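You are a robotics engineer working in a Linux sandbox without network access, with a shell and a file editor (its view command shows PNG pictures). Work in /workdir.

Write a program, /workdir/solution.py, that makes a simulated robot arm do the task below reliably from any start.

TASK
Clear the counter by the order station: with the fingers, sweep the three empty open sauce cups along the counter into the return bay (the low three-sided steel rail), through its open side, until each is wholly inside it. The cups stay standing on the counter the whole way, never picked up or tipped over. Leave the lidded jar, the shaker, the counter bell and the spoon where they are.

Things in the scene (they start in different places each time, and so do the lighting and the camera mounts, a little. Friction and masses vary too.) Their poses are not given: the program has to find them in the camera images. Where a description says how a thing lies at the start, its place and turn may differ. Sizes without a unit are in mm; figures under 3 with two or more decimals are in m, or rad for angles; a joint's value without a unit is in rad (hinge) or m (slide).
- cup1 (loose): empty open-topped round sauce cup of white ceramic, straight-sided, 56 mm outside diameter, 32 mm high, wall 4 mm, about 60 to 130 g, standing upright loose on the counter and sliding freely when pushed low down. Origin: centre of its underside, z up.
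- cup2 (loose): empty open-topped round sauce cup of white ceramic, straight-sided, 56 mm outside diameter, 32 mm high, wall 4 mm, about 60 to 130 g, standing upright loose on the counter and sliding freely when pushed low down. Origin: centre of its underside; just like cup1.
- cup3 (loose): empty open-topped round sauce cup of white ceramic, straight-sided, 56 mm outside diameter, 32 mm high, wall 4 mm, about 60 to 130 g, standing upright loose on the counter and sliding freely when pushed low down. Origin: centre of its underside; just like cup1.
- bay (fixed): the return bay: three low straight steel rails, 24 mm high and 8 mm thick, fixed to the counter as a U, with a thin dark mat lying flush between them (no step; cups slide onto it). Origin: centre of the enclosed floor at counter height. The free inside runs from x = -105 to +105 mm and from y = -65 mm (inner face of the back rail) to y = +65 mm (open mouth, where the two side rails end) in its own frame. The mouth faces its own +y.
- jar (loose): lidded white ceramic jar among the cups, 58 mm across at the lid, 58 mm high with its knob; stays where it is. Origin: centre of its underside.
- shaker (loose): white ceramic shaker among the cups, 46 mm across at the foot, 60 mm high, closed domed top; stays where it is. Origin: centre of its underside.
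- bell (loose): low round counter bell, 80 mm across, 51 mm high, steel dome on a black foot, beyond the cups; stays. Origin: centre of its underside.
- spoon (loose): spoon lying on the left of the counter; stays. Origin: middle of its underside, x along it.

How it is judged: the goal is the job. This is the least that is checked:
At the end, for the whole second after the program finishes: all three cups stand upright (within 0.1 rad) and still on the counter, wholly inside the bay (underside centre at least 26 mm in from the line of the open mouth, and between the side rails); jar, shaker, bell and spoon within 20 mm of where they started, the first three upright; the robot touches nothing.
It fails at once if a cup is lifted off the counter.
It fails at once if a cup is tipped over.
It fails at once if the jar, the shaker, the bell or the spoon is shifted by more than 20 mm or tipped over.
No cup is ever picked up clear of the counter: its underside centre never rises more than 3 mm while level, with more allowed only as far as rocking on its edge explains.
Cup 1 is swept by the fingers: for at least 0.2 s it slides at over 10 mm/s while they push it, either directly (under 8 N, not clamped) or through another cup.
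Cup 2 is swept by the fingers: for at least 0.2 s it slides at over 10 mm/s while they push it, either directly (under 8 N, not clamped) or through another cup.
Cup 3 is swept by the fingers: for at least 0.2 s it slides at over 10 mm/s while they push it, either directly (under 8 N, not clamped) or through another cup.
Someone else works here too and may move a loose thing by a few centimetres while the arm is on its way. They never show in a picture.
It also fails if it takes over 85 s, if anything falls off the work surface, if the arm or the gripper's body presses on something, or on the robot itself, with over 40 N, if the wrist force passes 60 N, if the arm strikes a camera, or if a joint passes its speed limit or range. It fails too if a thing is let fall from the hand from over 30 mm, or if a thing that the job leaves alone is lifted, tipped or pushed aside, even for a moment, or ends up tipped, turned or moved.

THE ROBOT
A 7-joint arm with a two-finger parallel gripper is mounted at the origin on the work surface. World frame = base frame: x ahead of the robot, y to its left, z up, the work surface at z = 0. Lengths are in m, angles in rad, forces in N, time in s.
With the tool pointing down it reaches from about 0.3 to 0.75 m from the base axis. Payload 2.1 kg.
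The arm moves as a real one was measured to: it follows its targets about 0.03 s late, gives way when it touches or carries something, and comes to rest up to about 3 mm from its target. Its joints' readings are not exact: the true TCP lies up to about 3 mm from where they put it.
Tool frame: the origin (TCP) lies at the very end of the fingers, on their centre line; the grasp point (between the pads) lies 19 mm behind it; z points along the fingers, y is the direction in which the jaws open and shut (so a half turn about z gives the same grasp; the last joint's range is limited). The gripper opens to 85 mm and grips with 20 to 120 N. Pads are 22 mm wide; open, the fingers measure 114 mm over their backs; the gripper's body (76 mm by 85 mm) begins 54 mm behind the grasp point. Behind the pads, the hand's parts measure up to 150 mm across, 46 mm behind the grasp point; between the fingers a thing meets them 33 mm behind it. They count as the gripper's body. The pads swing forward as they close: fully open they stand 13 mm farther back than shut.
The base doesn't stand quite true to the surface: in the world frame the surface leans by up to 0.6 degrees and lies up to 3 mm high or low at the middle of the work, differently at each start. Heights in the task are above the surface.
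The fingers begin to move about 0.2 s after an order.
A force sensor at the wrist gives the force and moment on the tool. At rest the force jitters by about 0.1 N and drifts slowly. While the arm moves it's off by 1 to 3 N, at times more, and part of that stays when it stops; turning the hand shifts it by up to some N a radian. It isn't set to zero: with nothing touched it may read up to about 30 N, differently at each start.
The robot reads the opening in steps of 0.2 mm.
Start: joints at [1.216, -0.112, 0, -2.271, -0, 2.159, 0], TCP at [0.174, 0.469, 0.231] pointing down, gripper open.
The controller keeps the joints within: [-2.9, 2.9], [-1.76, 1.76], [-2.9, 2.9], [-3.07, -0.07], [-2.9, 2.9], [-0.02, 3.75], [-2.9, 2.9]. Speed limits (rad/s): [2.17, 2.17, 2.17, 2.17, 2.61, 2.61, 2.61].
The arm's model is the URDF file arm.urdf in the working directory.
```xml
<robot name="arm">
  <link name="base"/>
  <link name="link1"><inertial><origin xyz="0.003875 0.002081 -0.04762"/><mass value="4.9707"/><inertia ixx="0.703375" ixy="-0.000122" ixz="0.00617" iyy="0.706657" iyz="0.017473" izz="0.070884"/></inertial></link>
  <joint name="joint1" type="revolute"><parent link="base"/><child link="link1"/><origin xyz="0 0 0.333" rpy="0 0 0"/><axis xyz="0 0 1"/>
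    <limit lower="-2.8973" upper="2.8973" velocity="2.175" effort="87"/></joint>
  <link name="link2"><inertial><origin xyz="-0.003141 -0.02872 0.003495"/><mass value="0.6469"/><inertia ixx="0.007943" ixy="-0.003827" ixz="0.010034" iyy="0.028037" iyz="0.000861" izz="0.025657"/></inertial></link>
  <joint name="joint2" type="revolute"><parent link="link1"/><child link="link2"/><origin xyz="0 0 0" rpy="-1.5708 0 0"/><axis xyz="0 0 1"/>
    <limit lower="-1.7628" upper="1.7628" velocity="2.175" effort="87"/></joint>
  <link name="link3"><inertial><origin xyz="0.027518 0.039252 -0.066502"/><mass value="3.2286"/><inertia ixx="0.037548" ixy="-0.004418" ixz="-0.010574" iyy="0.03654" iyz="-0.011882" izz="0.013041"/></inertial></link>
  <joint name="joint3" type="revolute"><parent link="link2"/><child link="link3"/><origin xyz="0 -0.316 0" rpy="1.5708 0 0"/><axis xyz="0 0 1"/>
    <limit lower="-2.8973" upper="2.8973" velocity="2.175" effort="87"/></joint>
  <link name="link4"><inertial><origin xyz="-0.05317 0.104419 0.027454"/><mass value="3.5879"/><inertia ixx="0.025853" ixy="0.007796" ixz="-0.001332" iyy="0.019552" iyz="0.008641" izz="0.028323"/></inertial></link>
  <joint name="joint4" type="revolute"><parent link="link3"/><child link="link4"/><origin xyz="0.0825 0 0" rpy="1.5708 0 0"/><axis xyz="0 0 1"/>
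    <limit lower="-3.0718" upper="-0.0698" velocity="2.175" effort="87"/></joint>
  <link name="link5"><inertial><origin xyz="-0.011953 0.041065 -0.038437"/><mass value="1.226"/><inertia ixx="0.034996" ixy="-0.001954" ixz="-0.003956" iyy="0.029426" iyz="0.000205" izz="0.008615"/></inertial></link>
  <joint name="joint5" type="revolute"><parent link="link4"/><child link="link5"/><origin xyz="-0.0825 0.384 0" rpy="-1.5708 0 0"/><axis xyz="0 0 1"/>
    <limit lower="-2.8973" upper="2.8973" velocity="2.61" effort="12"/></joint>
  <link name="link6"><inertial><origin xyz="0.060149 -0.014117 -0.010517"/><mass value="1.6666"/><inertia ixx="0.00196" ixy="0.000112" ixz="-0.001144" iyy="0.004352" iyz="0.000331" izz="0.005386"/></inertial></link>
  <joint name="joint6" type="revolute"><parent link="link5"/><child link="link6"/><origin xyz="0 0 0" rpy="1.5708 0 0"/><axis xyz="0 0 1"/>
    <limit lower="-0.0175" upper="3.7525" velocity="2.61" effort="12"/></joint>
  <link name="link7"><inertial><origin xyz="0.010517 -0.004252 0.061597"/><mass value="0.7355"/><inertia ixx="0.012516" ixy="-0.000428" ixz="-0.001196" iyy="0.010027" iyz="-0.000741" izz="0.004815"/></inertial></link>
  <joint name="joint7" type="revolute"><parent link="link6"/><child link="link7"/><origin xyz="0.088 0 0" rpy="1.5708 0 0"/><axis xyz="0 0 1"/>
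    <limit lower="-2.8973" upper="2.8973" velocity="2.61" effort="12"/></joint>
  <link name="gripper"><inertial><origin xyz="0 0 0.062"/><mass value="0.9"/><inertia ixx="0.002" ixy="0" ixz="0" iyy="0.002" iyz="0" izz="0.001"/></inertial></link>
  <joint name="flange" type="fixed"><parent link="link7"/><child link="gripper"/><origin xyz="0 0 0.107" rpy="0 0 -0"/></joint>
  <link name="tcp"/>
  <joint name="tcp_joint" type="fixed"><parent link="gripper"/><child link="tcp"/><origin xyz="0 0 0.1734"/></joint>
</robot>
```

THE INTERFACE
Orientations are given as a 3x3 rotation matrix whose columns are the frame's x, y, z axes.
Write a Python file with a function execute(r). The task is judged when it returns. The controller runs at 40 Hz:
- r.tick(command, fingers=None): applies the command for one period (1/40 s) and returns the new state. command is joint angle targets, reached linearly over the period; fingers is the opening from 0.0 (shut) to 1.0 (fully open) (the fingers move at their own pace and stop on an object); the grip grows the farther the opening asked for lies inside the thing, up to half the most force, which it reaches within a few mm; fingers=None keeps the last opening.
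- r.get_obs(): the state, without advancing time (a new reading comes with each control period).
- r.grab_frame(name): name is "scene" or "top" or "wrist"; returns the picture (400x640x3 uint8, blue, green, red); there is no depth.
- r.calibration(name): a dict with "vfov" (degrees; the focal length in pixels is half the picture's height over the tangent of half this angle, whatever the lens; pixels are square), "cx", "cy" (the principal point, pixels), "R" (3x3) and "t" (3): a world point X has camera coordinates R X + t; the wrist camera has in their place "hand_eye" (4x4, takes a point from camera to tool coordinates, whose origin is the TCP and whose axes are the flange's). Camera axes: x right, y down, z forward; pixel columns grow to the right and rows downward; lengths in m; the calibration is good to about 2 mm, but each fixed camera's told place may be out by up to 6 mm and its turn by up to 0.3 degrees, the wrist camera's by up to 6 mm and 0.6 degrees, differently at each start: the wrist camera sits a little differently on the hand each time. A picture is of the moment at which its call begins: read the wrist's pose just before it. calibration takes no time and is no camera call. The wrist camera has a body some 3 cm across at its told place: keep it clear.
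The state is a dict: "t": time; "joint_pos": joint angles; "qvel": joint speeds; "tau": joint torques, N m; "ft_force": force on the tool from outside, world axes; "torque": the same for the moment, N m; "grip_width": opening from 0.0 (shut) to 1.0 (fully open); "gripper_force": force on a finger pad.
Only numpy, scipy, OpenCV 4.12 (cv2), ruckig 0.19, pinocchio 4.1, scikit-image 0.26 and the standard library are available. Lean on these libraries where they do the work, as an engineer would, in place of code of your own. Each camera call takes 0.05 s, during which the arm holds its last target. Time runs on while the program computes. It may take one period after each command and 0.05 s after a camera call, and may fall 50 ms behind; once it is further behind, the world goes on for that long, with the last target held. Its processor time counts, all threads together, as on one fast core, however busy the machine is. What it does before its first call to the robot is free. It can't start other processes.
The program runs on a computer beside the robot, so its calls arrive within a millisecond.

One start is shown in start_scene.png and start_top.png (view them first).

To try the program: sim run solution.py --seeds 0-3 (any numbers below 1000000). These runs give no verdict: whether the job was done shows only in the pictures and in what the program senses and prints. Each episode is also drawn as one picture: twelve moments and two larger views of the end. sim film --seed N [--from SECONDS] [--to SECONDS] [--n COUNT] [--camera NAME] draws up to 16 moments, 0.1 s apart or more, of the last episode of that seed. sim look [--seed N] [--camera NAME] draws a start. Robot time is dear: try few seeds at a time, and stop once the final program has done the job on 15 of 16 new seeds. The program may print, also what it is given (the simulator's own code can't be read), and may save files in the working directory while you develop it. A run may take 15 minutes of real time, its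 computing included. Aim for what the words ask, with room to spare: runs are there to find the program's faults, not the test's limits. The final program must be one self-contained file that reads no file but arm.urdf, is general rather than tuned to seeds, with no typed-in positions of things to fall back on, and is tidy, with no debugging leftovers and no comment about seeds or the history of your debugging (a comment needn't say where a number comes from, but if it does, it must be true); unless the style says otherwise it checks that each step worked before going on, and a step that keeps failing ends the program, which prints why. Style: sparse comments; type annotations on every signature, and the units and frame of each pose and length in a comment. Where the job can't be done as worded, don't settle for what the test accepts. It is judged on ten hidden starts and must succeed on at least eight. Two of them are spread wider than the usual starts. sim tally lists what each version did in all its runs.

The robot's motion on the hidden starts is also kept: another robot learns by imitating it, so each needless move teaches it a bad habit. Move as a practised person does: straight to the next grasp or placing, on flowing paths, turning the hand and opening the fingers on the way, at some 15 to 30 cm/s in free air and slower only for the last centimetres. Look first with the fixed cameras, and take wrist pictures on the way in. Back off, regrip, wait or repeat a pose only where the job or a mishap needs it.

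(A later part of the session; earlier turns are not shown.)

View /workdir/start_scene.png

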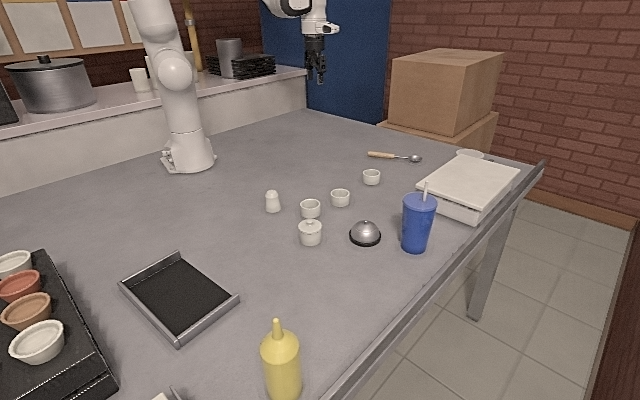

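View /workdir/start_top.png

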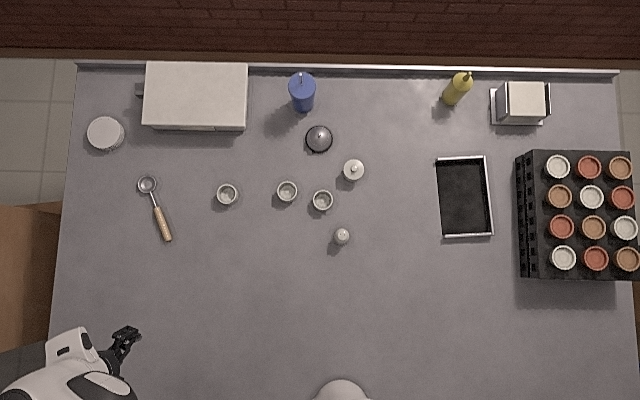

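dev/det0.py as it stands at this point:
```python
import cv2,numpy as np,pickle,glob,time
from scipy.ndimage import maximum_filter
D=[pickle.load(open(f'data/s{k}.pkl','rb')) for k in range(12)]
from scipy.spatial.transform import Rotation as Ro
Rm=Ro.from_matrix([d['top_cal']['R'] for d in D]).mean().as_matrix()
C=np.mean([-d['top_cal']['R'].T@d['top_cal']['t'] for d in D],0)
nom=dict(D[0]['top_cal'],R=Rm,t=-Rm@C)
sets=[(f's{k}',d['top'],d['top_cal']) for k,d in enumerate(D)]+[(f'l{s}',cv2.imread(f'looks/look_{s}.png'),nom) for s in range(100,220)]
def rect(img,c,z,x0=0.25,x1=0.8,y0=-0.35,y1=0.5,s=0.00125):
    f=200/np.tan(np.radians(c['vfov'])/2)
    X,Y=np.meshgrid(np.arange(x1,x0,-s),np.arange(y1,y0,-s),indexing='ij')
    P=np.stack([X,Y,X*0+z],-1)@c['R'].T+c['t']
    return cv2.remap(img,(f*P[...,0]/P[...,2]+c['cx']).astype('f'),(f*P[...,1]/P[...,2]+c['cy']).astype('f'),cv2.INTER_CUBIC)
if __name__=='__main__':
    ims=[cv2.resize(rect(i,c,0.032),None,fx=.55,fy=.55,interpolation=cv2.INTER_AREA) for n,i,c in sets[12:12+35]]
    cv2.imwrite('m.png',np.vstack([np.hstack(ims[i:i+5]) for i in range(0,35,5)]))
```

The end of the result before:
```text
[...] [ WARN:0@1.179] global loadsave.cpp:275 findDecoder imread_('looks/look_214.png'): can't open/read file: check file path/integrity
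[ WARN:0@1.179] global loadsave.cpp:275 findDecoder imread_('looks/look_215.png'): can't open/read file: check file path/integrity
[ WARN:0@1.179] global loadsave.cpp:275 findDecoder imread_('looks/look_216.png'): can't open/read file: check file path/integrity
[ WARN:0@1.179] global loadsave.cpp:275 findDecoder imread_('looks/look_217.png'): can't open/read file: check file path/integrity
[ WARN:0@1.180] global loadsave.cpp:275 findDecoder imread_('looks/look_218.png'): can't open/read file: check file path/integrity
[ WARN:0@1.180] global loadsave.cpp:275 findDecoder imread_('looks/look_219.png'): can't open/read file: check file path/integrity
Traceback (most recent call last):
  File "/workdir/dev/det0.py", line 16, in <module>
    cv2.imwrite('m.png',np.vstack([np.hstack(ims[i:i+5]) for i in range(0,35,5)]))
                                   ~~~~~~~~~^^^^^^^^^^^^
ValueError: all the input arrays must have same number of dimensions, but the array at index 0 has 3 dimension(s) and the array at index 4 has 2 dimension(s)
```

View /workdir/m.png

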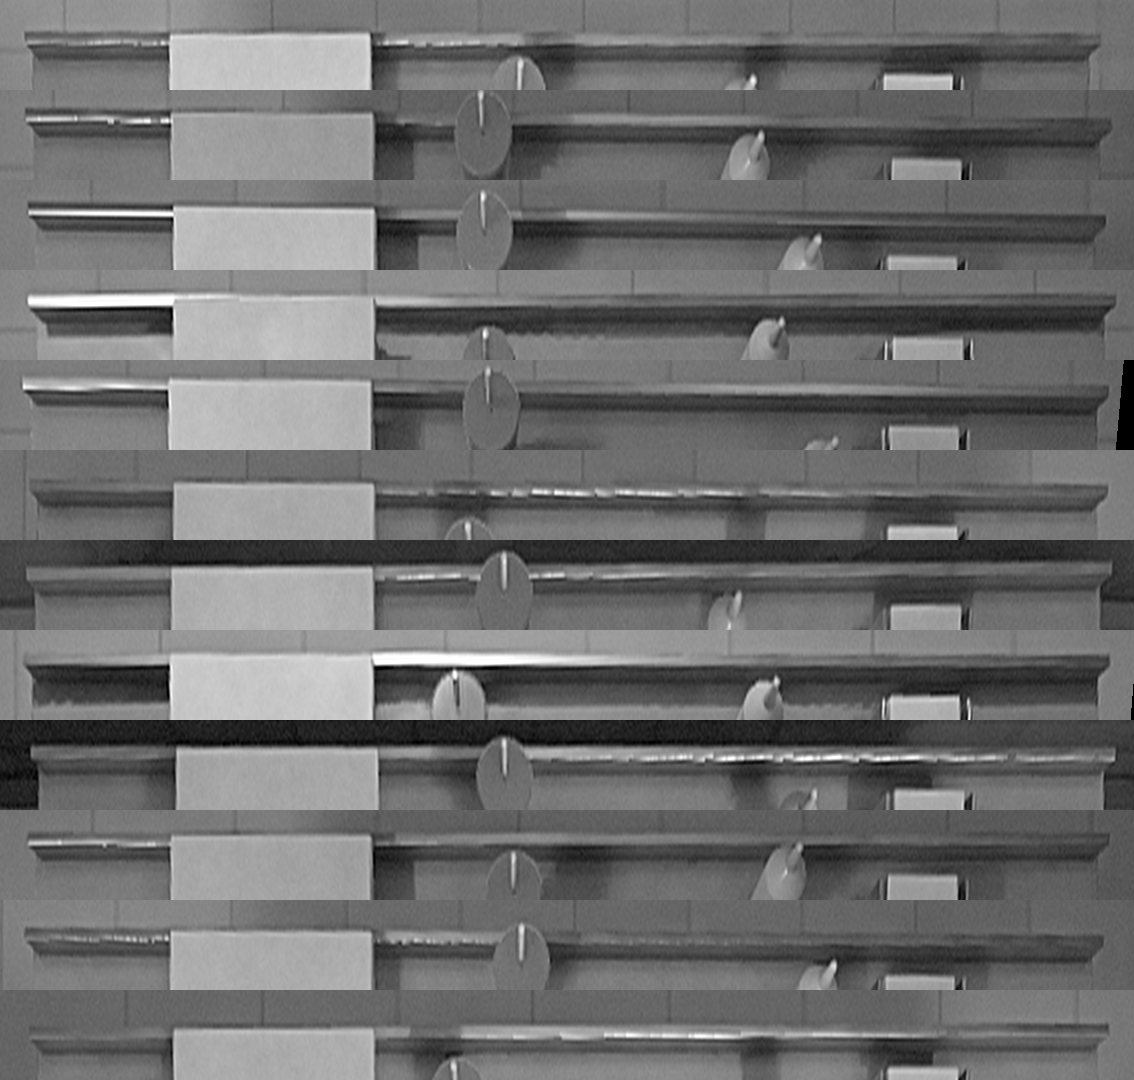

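```bash
cd /workdir; ls -la looks | sed -n '25,45p'; ls looks | tr '\n' ' '; df -h . 
```

```text
-rw-r--r-- 1 agent agent 343262 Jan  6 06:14 look_118.png
-rw-r--r-- 1 agent agent 349748 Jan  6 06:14 look_119.png
-rw-r--r-- 1 agent agent 345947 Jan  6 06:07 look_12.png
-rw-r--r-- 1 agent agent 349484 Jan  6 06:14 look_120.png
-rw-r--r-- 1 agent agent 348837 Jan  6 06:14 look_121.png
-rw-r--r-- 1 agent agent 339536 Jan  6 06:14 look_122.png
-rw-r--r-- 1 agent agent 347227 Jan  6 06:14 look_123.png
-rw-r--r-- 1 agent agent 357446 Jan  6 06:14 look_124.png
-rw-r--r-- 1 agent agent 349661 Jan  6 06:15 look_125.png
-rw-r--r-- 1 agent agent 350186 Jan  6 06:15 look_126.png
-rw-r--r-- 1 agent agent 349128 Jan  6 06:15 look_127.png
-rw-r--r-- 1 agent agent 346731 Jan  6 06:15 look_128.png
-rw-r--r-- 1 agent agent 355750 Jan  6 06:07 look_13.png
-rw-r--r-- 1 agent agent 347627 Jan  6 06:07 look_14.png
-rw-r--r-- 1 agent agent 354319 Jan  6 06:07 look_15.png
-rw-r--r-- 1 agent agent 344845 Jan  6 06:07 look_16.png
-rw-r--r-- 1 agent agent 345885 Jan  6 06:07 look_17.png
-rw-r--r-- 1 agent agent 343677 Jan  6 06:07 look_18.png
-rw-r--r-- 1 agent agent 356099 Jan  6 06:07 look_19.png
-rw-r--r-- 1 agent agent 352845 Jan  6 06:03 look_2.png
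-rw-r--r-- 1 agent agent 356250 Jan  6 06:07 look_20.png
look_1.png look_10.png look_100.png look_101.png look_102.png look_103.png look_104.png look_105.png look_106.png look_107.png look_108.png look_109.png look_11.png look_110.png look_111.png look_112.png look_113.png look_114.png look_115.png look_116.png look_117.png look_118.png look_119.png look_12.png look_120.png look_121.png look_122.png look_123.png look_124.png look_125.png look_126.png look_127.png look_128.png look_13.png look_14.png look_15.png look_16.png look_17.png look_18.png look_19.png look_2.png look_20.png look_21.png look_22.png look_23.png look_24.png look_25.png look_26.png look_27.png look_28.png look_29.png look_3.png look_30.png look_31.png look_32.png look_33.png look_34.png look_35.png look_36.png look_37.png look_38.png look_39.png look_4.png look_40.png look_41.png look_42.png look_43.png look_44.png look_45.png look_46.png look_47.png look_48.png look_49.png look_5.png look_50.png look_51.png look_52.png look_53.png look_54.png look_55.png look_56.png look_57.png look_58.png look_59.png look_6.png look_60.png look_61.png look_62.png look_63.png look_64.png look_65.png look_66.png look_67.png look_68.png look_69.png look_7.png look_70.png look_71.png look_72.png look_73.png look_74.png look_75.png look_76.png look_77.png look_78.png look_79.png look_8.png look_80.png look_81.png look_82.png look_83.png look_84.png look_85.png look_86.png look_87.png look_88.png look_89.png look_9.png look_90.png look_91.png look_92.png look_93.png look_94.png look_95.png look_96.png look_97.png look_98.png look_99.png Filesystem      Size  Used Avail Use% Mounted on
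/dev/vda        252G  2.6G   79G   4% /
```

```bash
cd /workdir; sed -i 's/for s in range(100,220)/for s in range(9,129)/' dev/det0.py; python3 dev/det0.py
```

View /workdir/m.png

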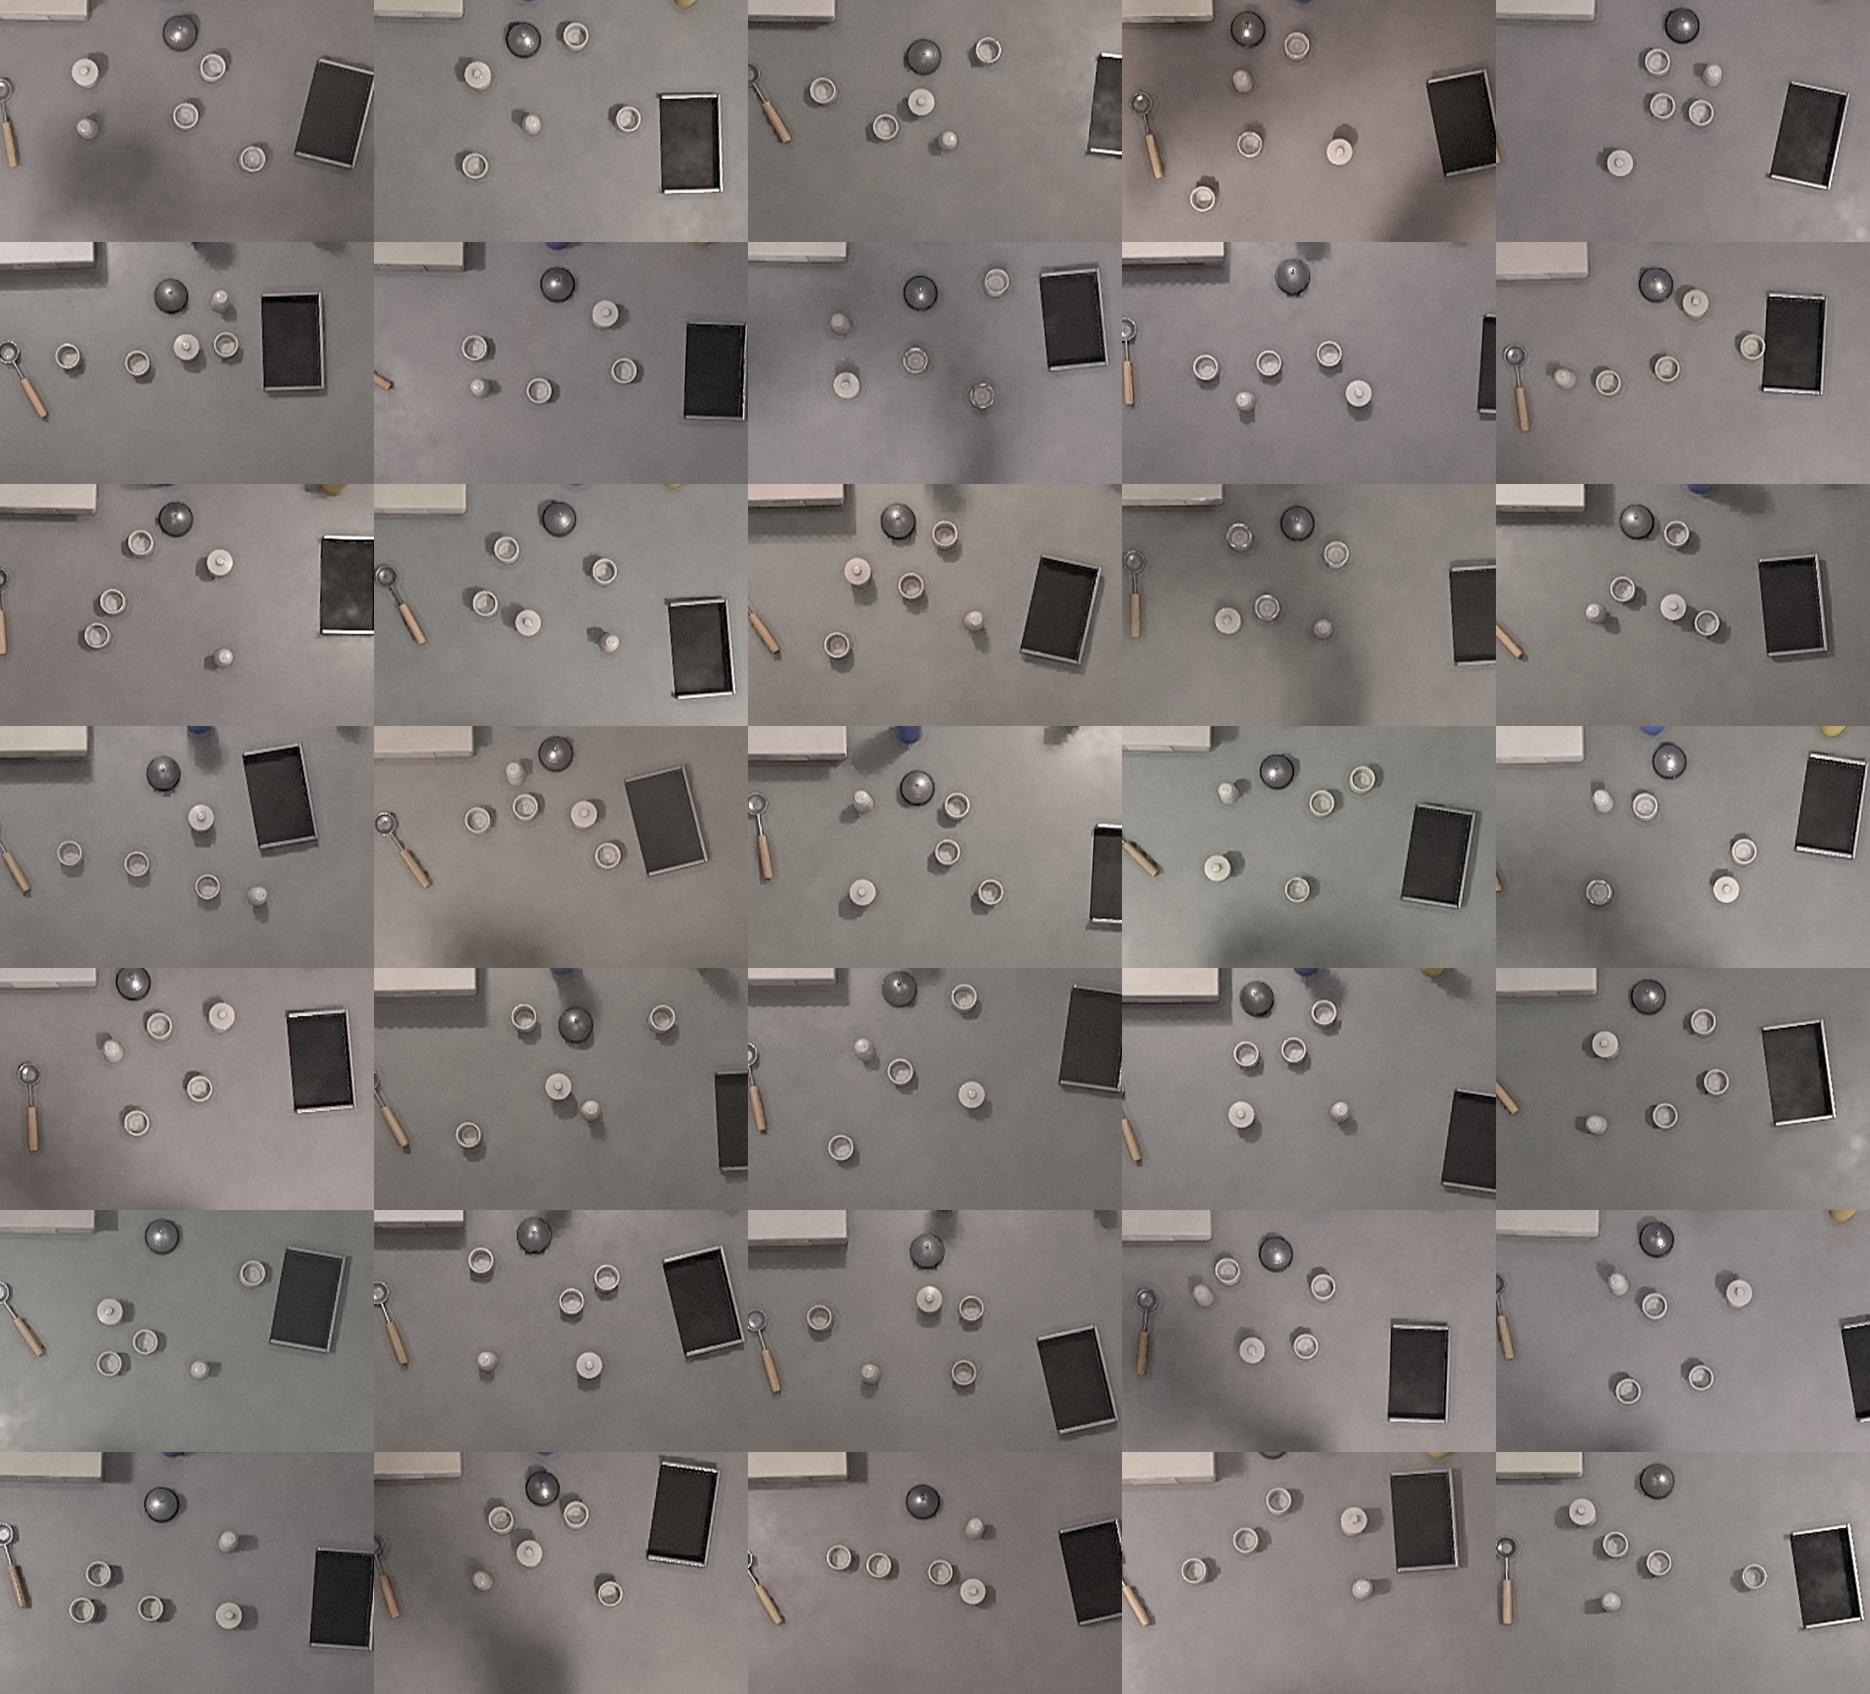

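```bash
cd /workdir; cat > dev/p1.py <<'E'
"""Sweep three sauce cups into the return bay, each cradled between two partly open fingers.

Lengths are in m and angles in rad. Positions are in the world frame unless a comment says
otherwise; a heading is the direction of a push, measured from world +x.
"""
from __future__ import annotations

from dataclasses import dataclass, field, replace
from typing import Any, Iterator

import cv2
import numpy as np
import pinocchio as pin
from scipy.interpolate import BPoly, CubicSpline
from scipy.ndimage import gaussian_filter1d, map_coordinates
from scipy.optimize import least_squares, minimize
from skimage.graph import MCP_Geometric

Array = np.ndarray
cv2.setNumThreads(1)

CUP_RADIUS, CUP_HEIGHT = 0.028, 0.032
BAY_HALF = np.array([0.105, 0.065])  # free inside, bay frame
RAIL_WIDTH, RAIL_HEIGHT = 0.008, 0.024
AREA = np.array([[0.20, -0.56], [0.90, 0.60]])  # corners of the part of the counter that is mapped


class Failure(Exception):
    """A step cannot be done; the message says why."""


def unit(angle: Array | float) -> Array:
    return np.stack([np.cos(angle), np.sin(angle)], axis=-1)


def rot(angle: float) -> Array:
    return np.array([unit(angle), unit(angle + np.pi / 2)]).T


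@dataclass(frozen=True)
class Kind:
    """A round thing: its outline as (radius, height) circles, and how it shows in a picture."""
    name: str
    outline: tuple[tuple[float, float], ...]
    shade: int  # +1 lighter than the counter, -1 darker
    radius: float  # widest
    top_radius: float  # widest at the height of the finger joints


CUP = Kind("cup", ((CUP_RADIUS, CUP_HEIGHT),), 1, CUP_RADIUS, 0.0)
JAR = Kind("jar", ((0.029, 0.046),), 1, 0.029, 0.029)
SHAKER = Kind("shaker", ((0.023, 0.002), (0.023, 0.015), (0.017, 0.052)), 1, 0.023, 0.019)
BELL = Kind("bell", ((0.040, 0.002), (0.040, 0.008), (0.028, 0.030)), -1, 0.040, 0.015)


@dataclass
class Thing:
    kind: Kind
    xy: Array  # centre of the underside


@dataclass
class Bay:
    xy: Array
    yaw: float

    def to_world(self, local: Array) -> Array:
        return self.xy + np.asarray(local) @ rot(self.yaw).T

    def to_local(self, xy: Array) -> Array:
        return (xy - self.xy) @ rot(self.yaw)


# ---------------------------------------------------------------- seeing

class View:
    """A picture and its camera; pose (4x4) takes camera coordinates to the world."""

    def __init__(self, image: Array, calibration: dict[str, Any], pose: Array) -> None:
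        self.image, self.pose = image, pose
        focal = image.shape[0] / 2 / np.tan(np.radians(calibration["vfov"]) / 2)
        self.lens = np.array([[focal, 0, calibration["cx"]], [0, focal, calibration["cy"]], [0, 0, 1]])
        self.matrix = self.lens @ np.linalg.inv(pose)[:3]
        self.light = np.log(cv2.cvtColor(image, cv2.COLOR_BGR2GRAY).astype(np.float32) + 10)

    def project(self, points: Array) -> Array:
        p = points @ self.matrix[:, :3].T + self.matrix[:, 3]
        return p[..., :2] / p[..., 2:]

    def sample(self, points: Array) -> Array:
        uv = self.project(points)
        return map_coordinates(self.light, [uv[..., 1], uv[..., 0]], order=1, mode="nearest")

    def flatten(self, image: Array, corner: Array, shape: tuple[int, int], step: float, z: float) -> Array:
        """The image on the level plane at height z: cell [i, j] lies at corner + step * (i, j)."""
        grid = np.array([[0, step, corner[0]], [step, 0, corner[1]], [0, 0, z], [0, 0, 1]])
        return cv2.warpPerspective(image, self.matrix @ grid, shape[::-1], borderValue=np.nan,
                                   flags=cv2.INTER_LINEAR | cv2.WARP_INVERSE_MAP)


def match(view: View, kind: Kind, centre: Array, half: Array, step: float) -> Array:
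    """How well the outline fits (up to 1) at each place of a grid spanning centre +- half."""
    circles = np.array(kind.outline)
    z, eye = circles[:, 1].mean(), view.pose[:3, 3]
    scale = (eye[2] - z) / (eye[2] - circles[:, 1])
    normals = unit(np.linspace(0, 2 * np.pi, 32, endpoint=False))
    points = (np.outer(scale - 1, centre - eye[:2])[:, None] + (scale * circles[:, 0])[:, None, None] * normals)
    edge = points[(points * normals).sum(-1).argmax(0), np.arange(len(normals))]
    cells, pad = np.round(half / step).astype(int), int((np.abs(edge).max() + 0.012) / step)
    flat = view.flatten(view.light, centre - (cells + pad) * step, tuple(2 * (cells + pad) + 1), step, z)
    rows, cols = 2 * cells + 1

    def at(offset: Array) -> Array:
        i, j = np.round(offset / step).astype(int) + pad
        return flat[i:i + rows, j:j + cols]

    total = np.zeros((rows, cols), np.float32)
    for point, normal in zip(edge, normals):
        inside = at(point - 0.002 * normal)
        contrast = kind.shade * (inside - at(point + 0.0025 * normal))
        if kind is CUP:
            contrast = np.minimum(contrast, inside - at(point - 0.0065 * normal))
        total += np.nan_to_num(contrast / (np.abs(contrast) + 0.1), copy=False)
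    return total / len(normals)
E
cat > dev/t1.py <<'E'
import sys;sys.path.insert(0,'dev')
from det0 import sets
from p1 import *
import time
def mk(img,c):
    T=np.eye(4);T[:3,:3]=c['R'];T[:3,3]=c['t'];return View(img,c,np.linalg.inv(T))
cen=np.array([.53,.1]);half=np.array([.27,.38]);st=.002
out=[];crops=[]
for n,img,c in sets:
    v=mk(img,c);t=time.process_time();row=[];taken=[];cr=[]
    G=cen-half+st*np.stack(np.meshgrid(np.arange(271),np.arange(381),indexing='ij'),-1)
    for k,cnt in((BELL,1),(CUP,3),(JAR,1),(SHAKER,1)):
        S=match(v,k,cen,half,st)
        for p in taken:S[np.linalg.norm(G-p,axis=-1)<.045]=-1
        for i in range(cnt+1):
            ij=np.unravel_index(S.argmax(),S.shape);row.append(S[ij]);p=G[ij]
            if i<cnt:
                taken.append(p);cr.append(v.flatten(img,p-.045,(60,60),.0015,.03))
            S[np.linalg.norm(G-p,axis=-1)<.045]=-1
    out.append(row);crops.append(np.vstack(cr))
np.set_printoptions(precision=2,suppress=True,linewidth=150)
out=np.array(out);print(time.process_time()-t)
for q in(0,5,50,95,100):print(np.percentile(out,q,axis=0))
cv2.imwrite('m.png',np.vstack([np.hstack(crops[i:i+33]) for i in range(0,132,33)]))
E
python3 dev/t1.py
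```

View /workdir/m.png

```text
0.17051618400000024
[0.38 0.32 0.58 0.47 0.31 0.05 0.31 0.26 0.29 0.28]
[0.58 0.35 0.65 0.58 0.45 0.15 0.79 0.3  0.36 0.32]
[0.83 0.4  0.73 0.7  0.66 0.28 0.83 0.35 0.47 0.37]
[0.89 0.45 0.77 0.75 0.74 0.36 0.86 0.44 0.61 0.45]
[0.9  0.48 0.8  0.78 0.78 0.39 0.87 0.55 0.71 0.53]
```

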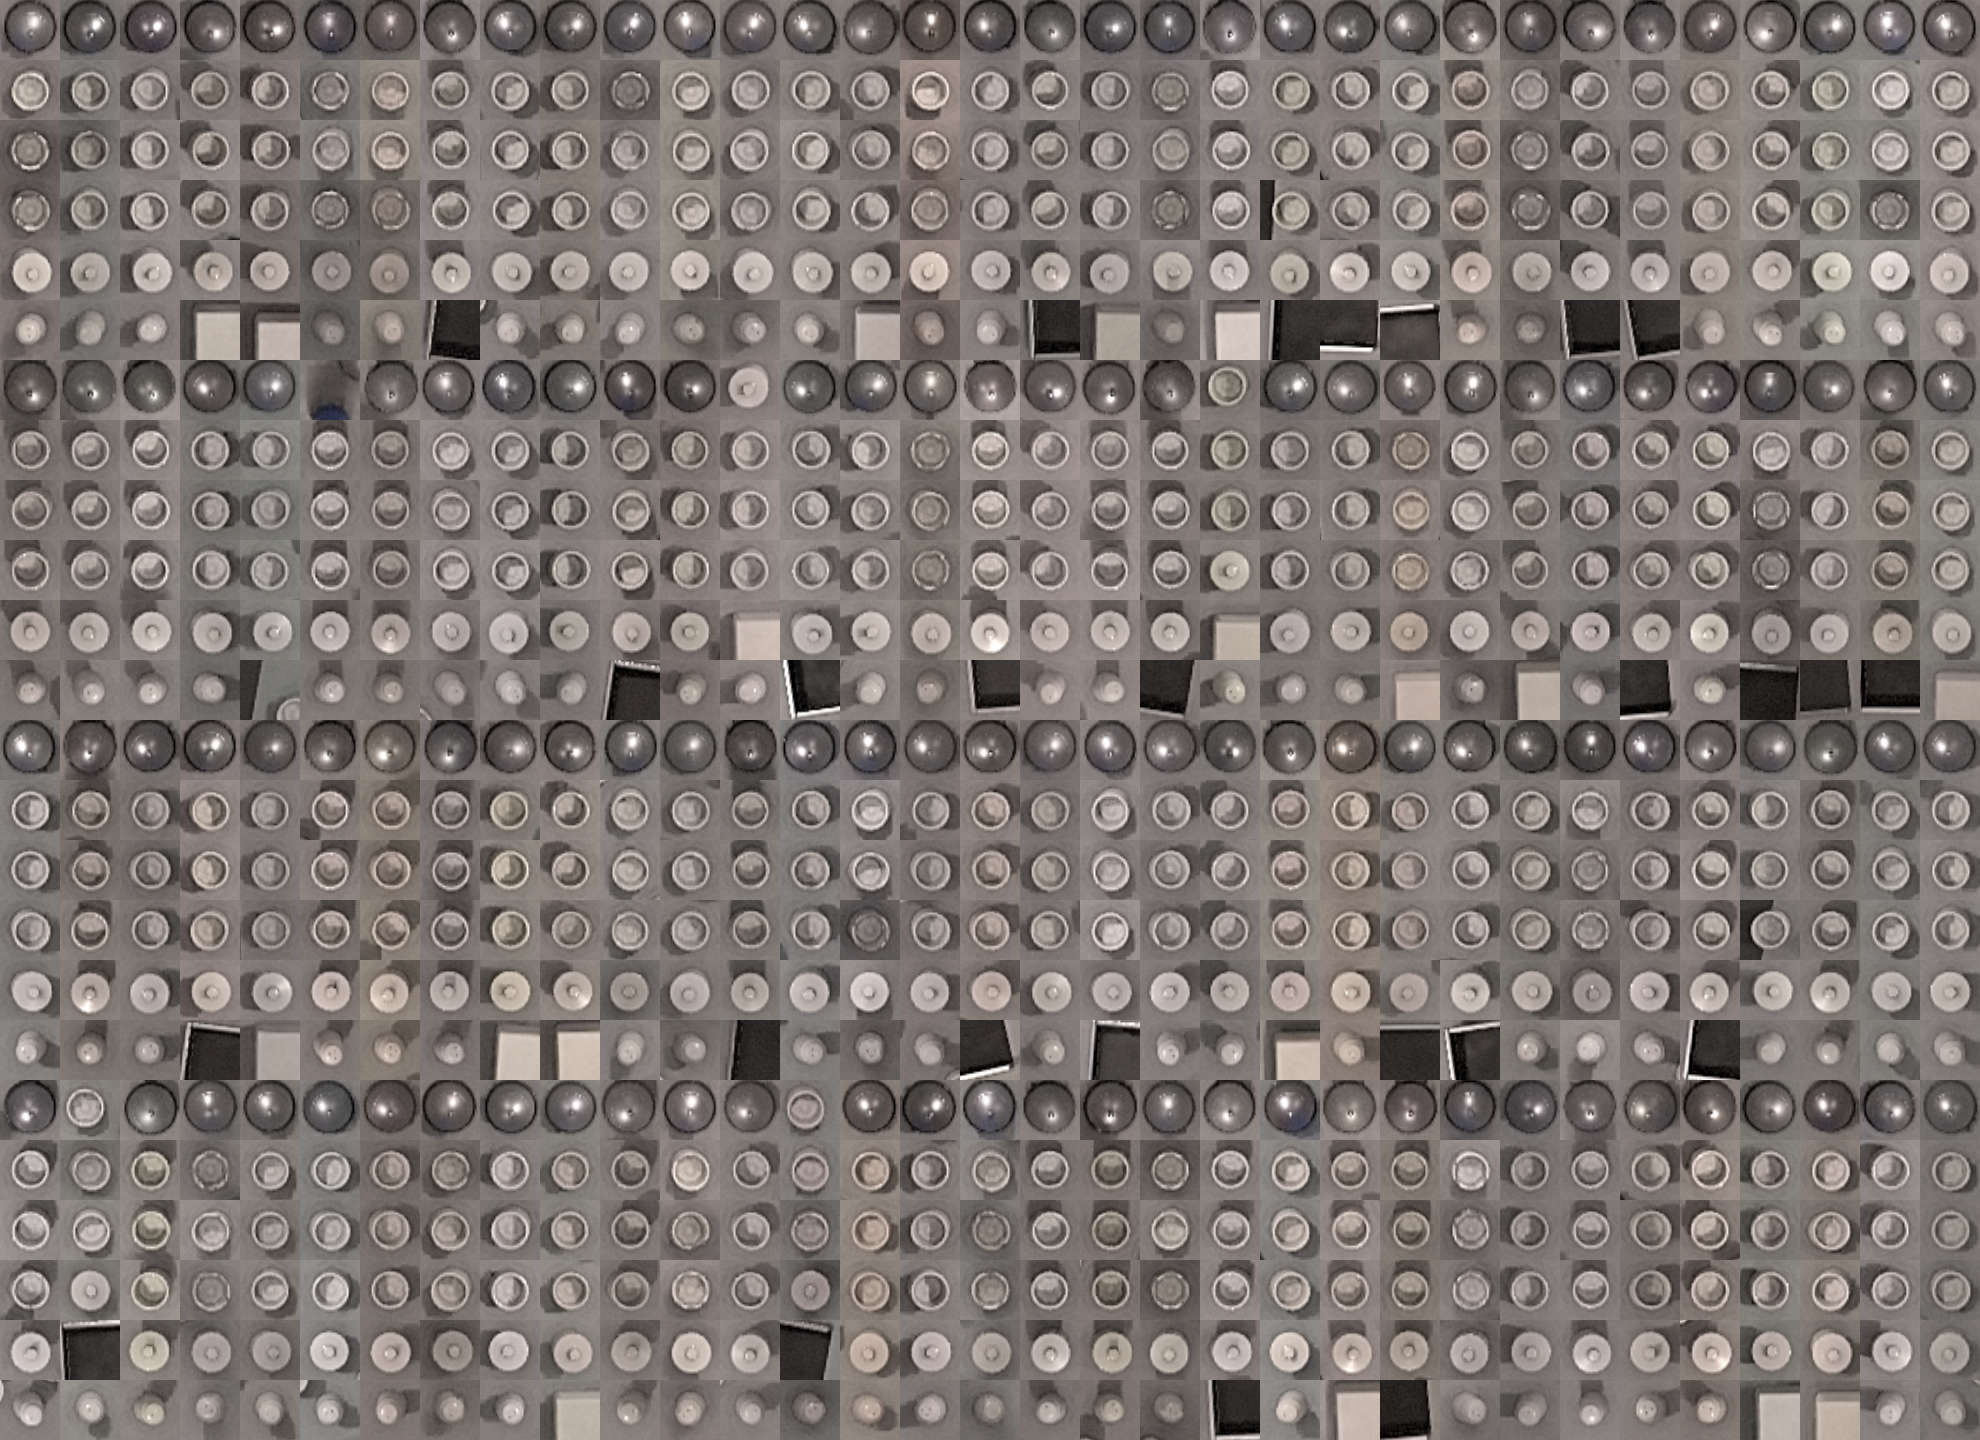

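```bash
cd /workdir; cat > dev/explore.py <<'E'
import numpy as np, pickle, pinocchio as pin
M=pin.buildModelFromUrdf('arm.urdf');Dt=M.createData();F=M.getFrameId('tcp')
def fk(q):
    pin.framesForwardKinematics(M,Dt,q);return Dt.oMf[F].homogeneous.copy()
def ik(q,p,yaw):
    R=np.array([[np.cos(yaw),np.sin(yaw),0],[np.sin(yaw),-np.cos(yaw),0],[0,0,-1]]);q=q.copy()
    for _ in range(20):
        T=fk(q);e=np.r_[p-T[:3,3],pin.log3(R@T[:3,:3].T)]
        J=pin.computeFrameJacobian(M,Dt,q,F,pin.LOCAL_WORLD_ALIGNED);J[:,2]=0
        q+=np.linalg.pinv(J)@e
    return q
def execute(r):
    q=np.array(r.get_obs()['joint_pos']);T=fk(q);cur=np.r_[T[:3,3],np.arctan2(T[1,0],T[0,0])];print(cur)
    shots=[];log=[]
    def shot():
        o=r.get_obs();shots.append(dict(T=fk(np.array(o['joint_pos'])),o=o,**{n:r.grab_frame(n) for n in('wrist','top','scene')}))
    shot()
    for g,dur in(([.57,.26,.16,1.57],2.2),([.60,.17,.11,1.57],1),([.50,.09,.11,1.57],1),([.44,.30,.10,1.57],1.5)):
        g=np.array(g)
        for s in np.linspace(0,1,int(dur*40))[1:]:
            x=cur+(g-cur)*(s**3*(10-15*s+6*s*s));q=ik(q,x[:3],x[3]);o=r.tick(q,.33);log.append(np.r_[x[:3],fk(np.array(o['joint_pos']))[:3,3]])
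        cur=g
        for _ in range(4):o=r.tick(q)
        print(g,fk(np.array(o['joint_pos']))[:3,3].round(4),o['grip_width']);shot()
    pickle.dump(dict(shots=shots,log=np.array(log),cal={n:r.calibration(n) for n in('wrist','top','scene')}),open('data/ex.pkl','wb'))
E
sim run dev/explore.py --seeds 0; python3 -c "
import cv2,numpy as np,pickle
d=pickle.load(open('data/ex.pkl','rb'))
cv2.imwrite('m.png',np.vstack([np.hstack([s[n] for n in('wrist','top','scene')]) for s in d['shots'][1:]]))
L=d['log'];print(((L[:,3:]-L[:,:3])*1000)[::8].round(1))"
```

View /workdir/m.png

```text
seed 0: ran (8.05 s)
  peaks (forces smoothed over 0.04 s; joint_speed as a share of its limit): {'wrist_N': 1.56, 'joint_speed': 0.4}
  printed:
    [0.17334837 0.46790484 0.23072891 1.21602169]
    [0.57 0.26 0.16 1.57] [0.5695 0.2595 0.1593] 0.330807962529274
    [0.6  0.17 0.11 1.57] [0.5994 0.1697 0.1093] 0.330807962529274
    [0.5  0.09 0.11 1.57] [0.4989 0.0895 0.1099] 0.330807962529274
    [0.44 0.3  0.1  1.57] [0.4395 0.2991 0.0996] 0.330807962529274
seed 0 drawn, picture: /workdir/pics/film_13_0.png
1 run
[[ -0.   -0.   -0. ]
 [ -2.9   0.8  -0.2]
 [ -5.    2.2   0.4]
 [ -7.5   2.9   1.2]
 [ -9.5   2.5   2.2]
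 [-10.4   2.2   1.2]
 [-10.    1.6   1.1]
 [ -8.1   0.9   0.4]
 [ -5.3  -0.   -0.7]
 [ -2.5  -0.9  -0.8]
 [ -0.5  -1.2  -1. ]
 [ -0.5  -0.4  -0.7]
 [ -2.4   3.8   2.6]
 [ -2.5   3.8   3. ]
 [ -1.8   1.5   1.4]
 [ -0.4  -1.8  -0.5]
 [ -0.2   0.   -0.7]
 [  5.3   4.4  -1.5]
 [  7.2   4.4  -0.4]
 [  4.    2.3  -0.1]
 [ -0.5  -0.6  -0. ]
 [ -1.   -1.1  -0.1]
 [  1.   -5.8   0.4]
 [  1.5  -6.9   0.2]
 [  0.4  -7.9   0.9]
 [ -0.4  -6.2   0.3]
 [ -0.7  -3.2  -0.2]
 [ -1.2  -0.5  -0.4]]
```

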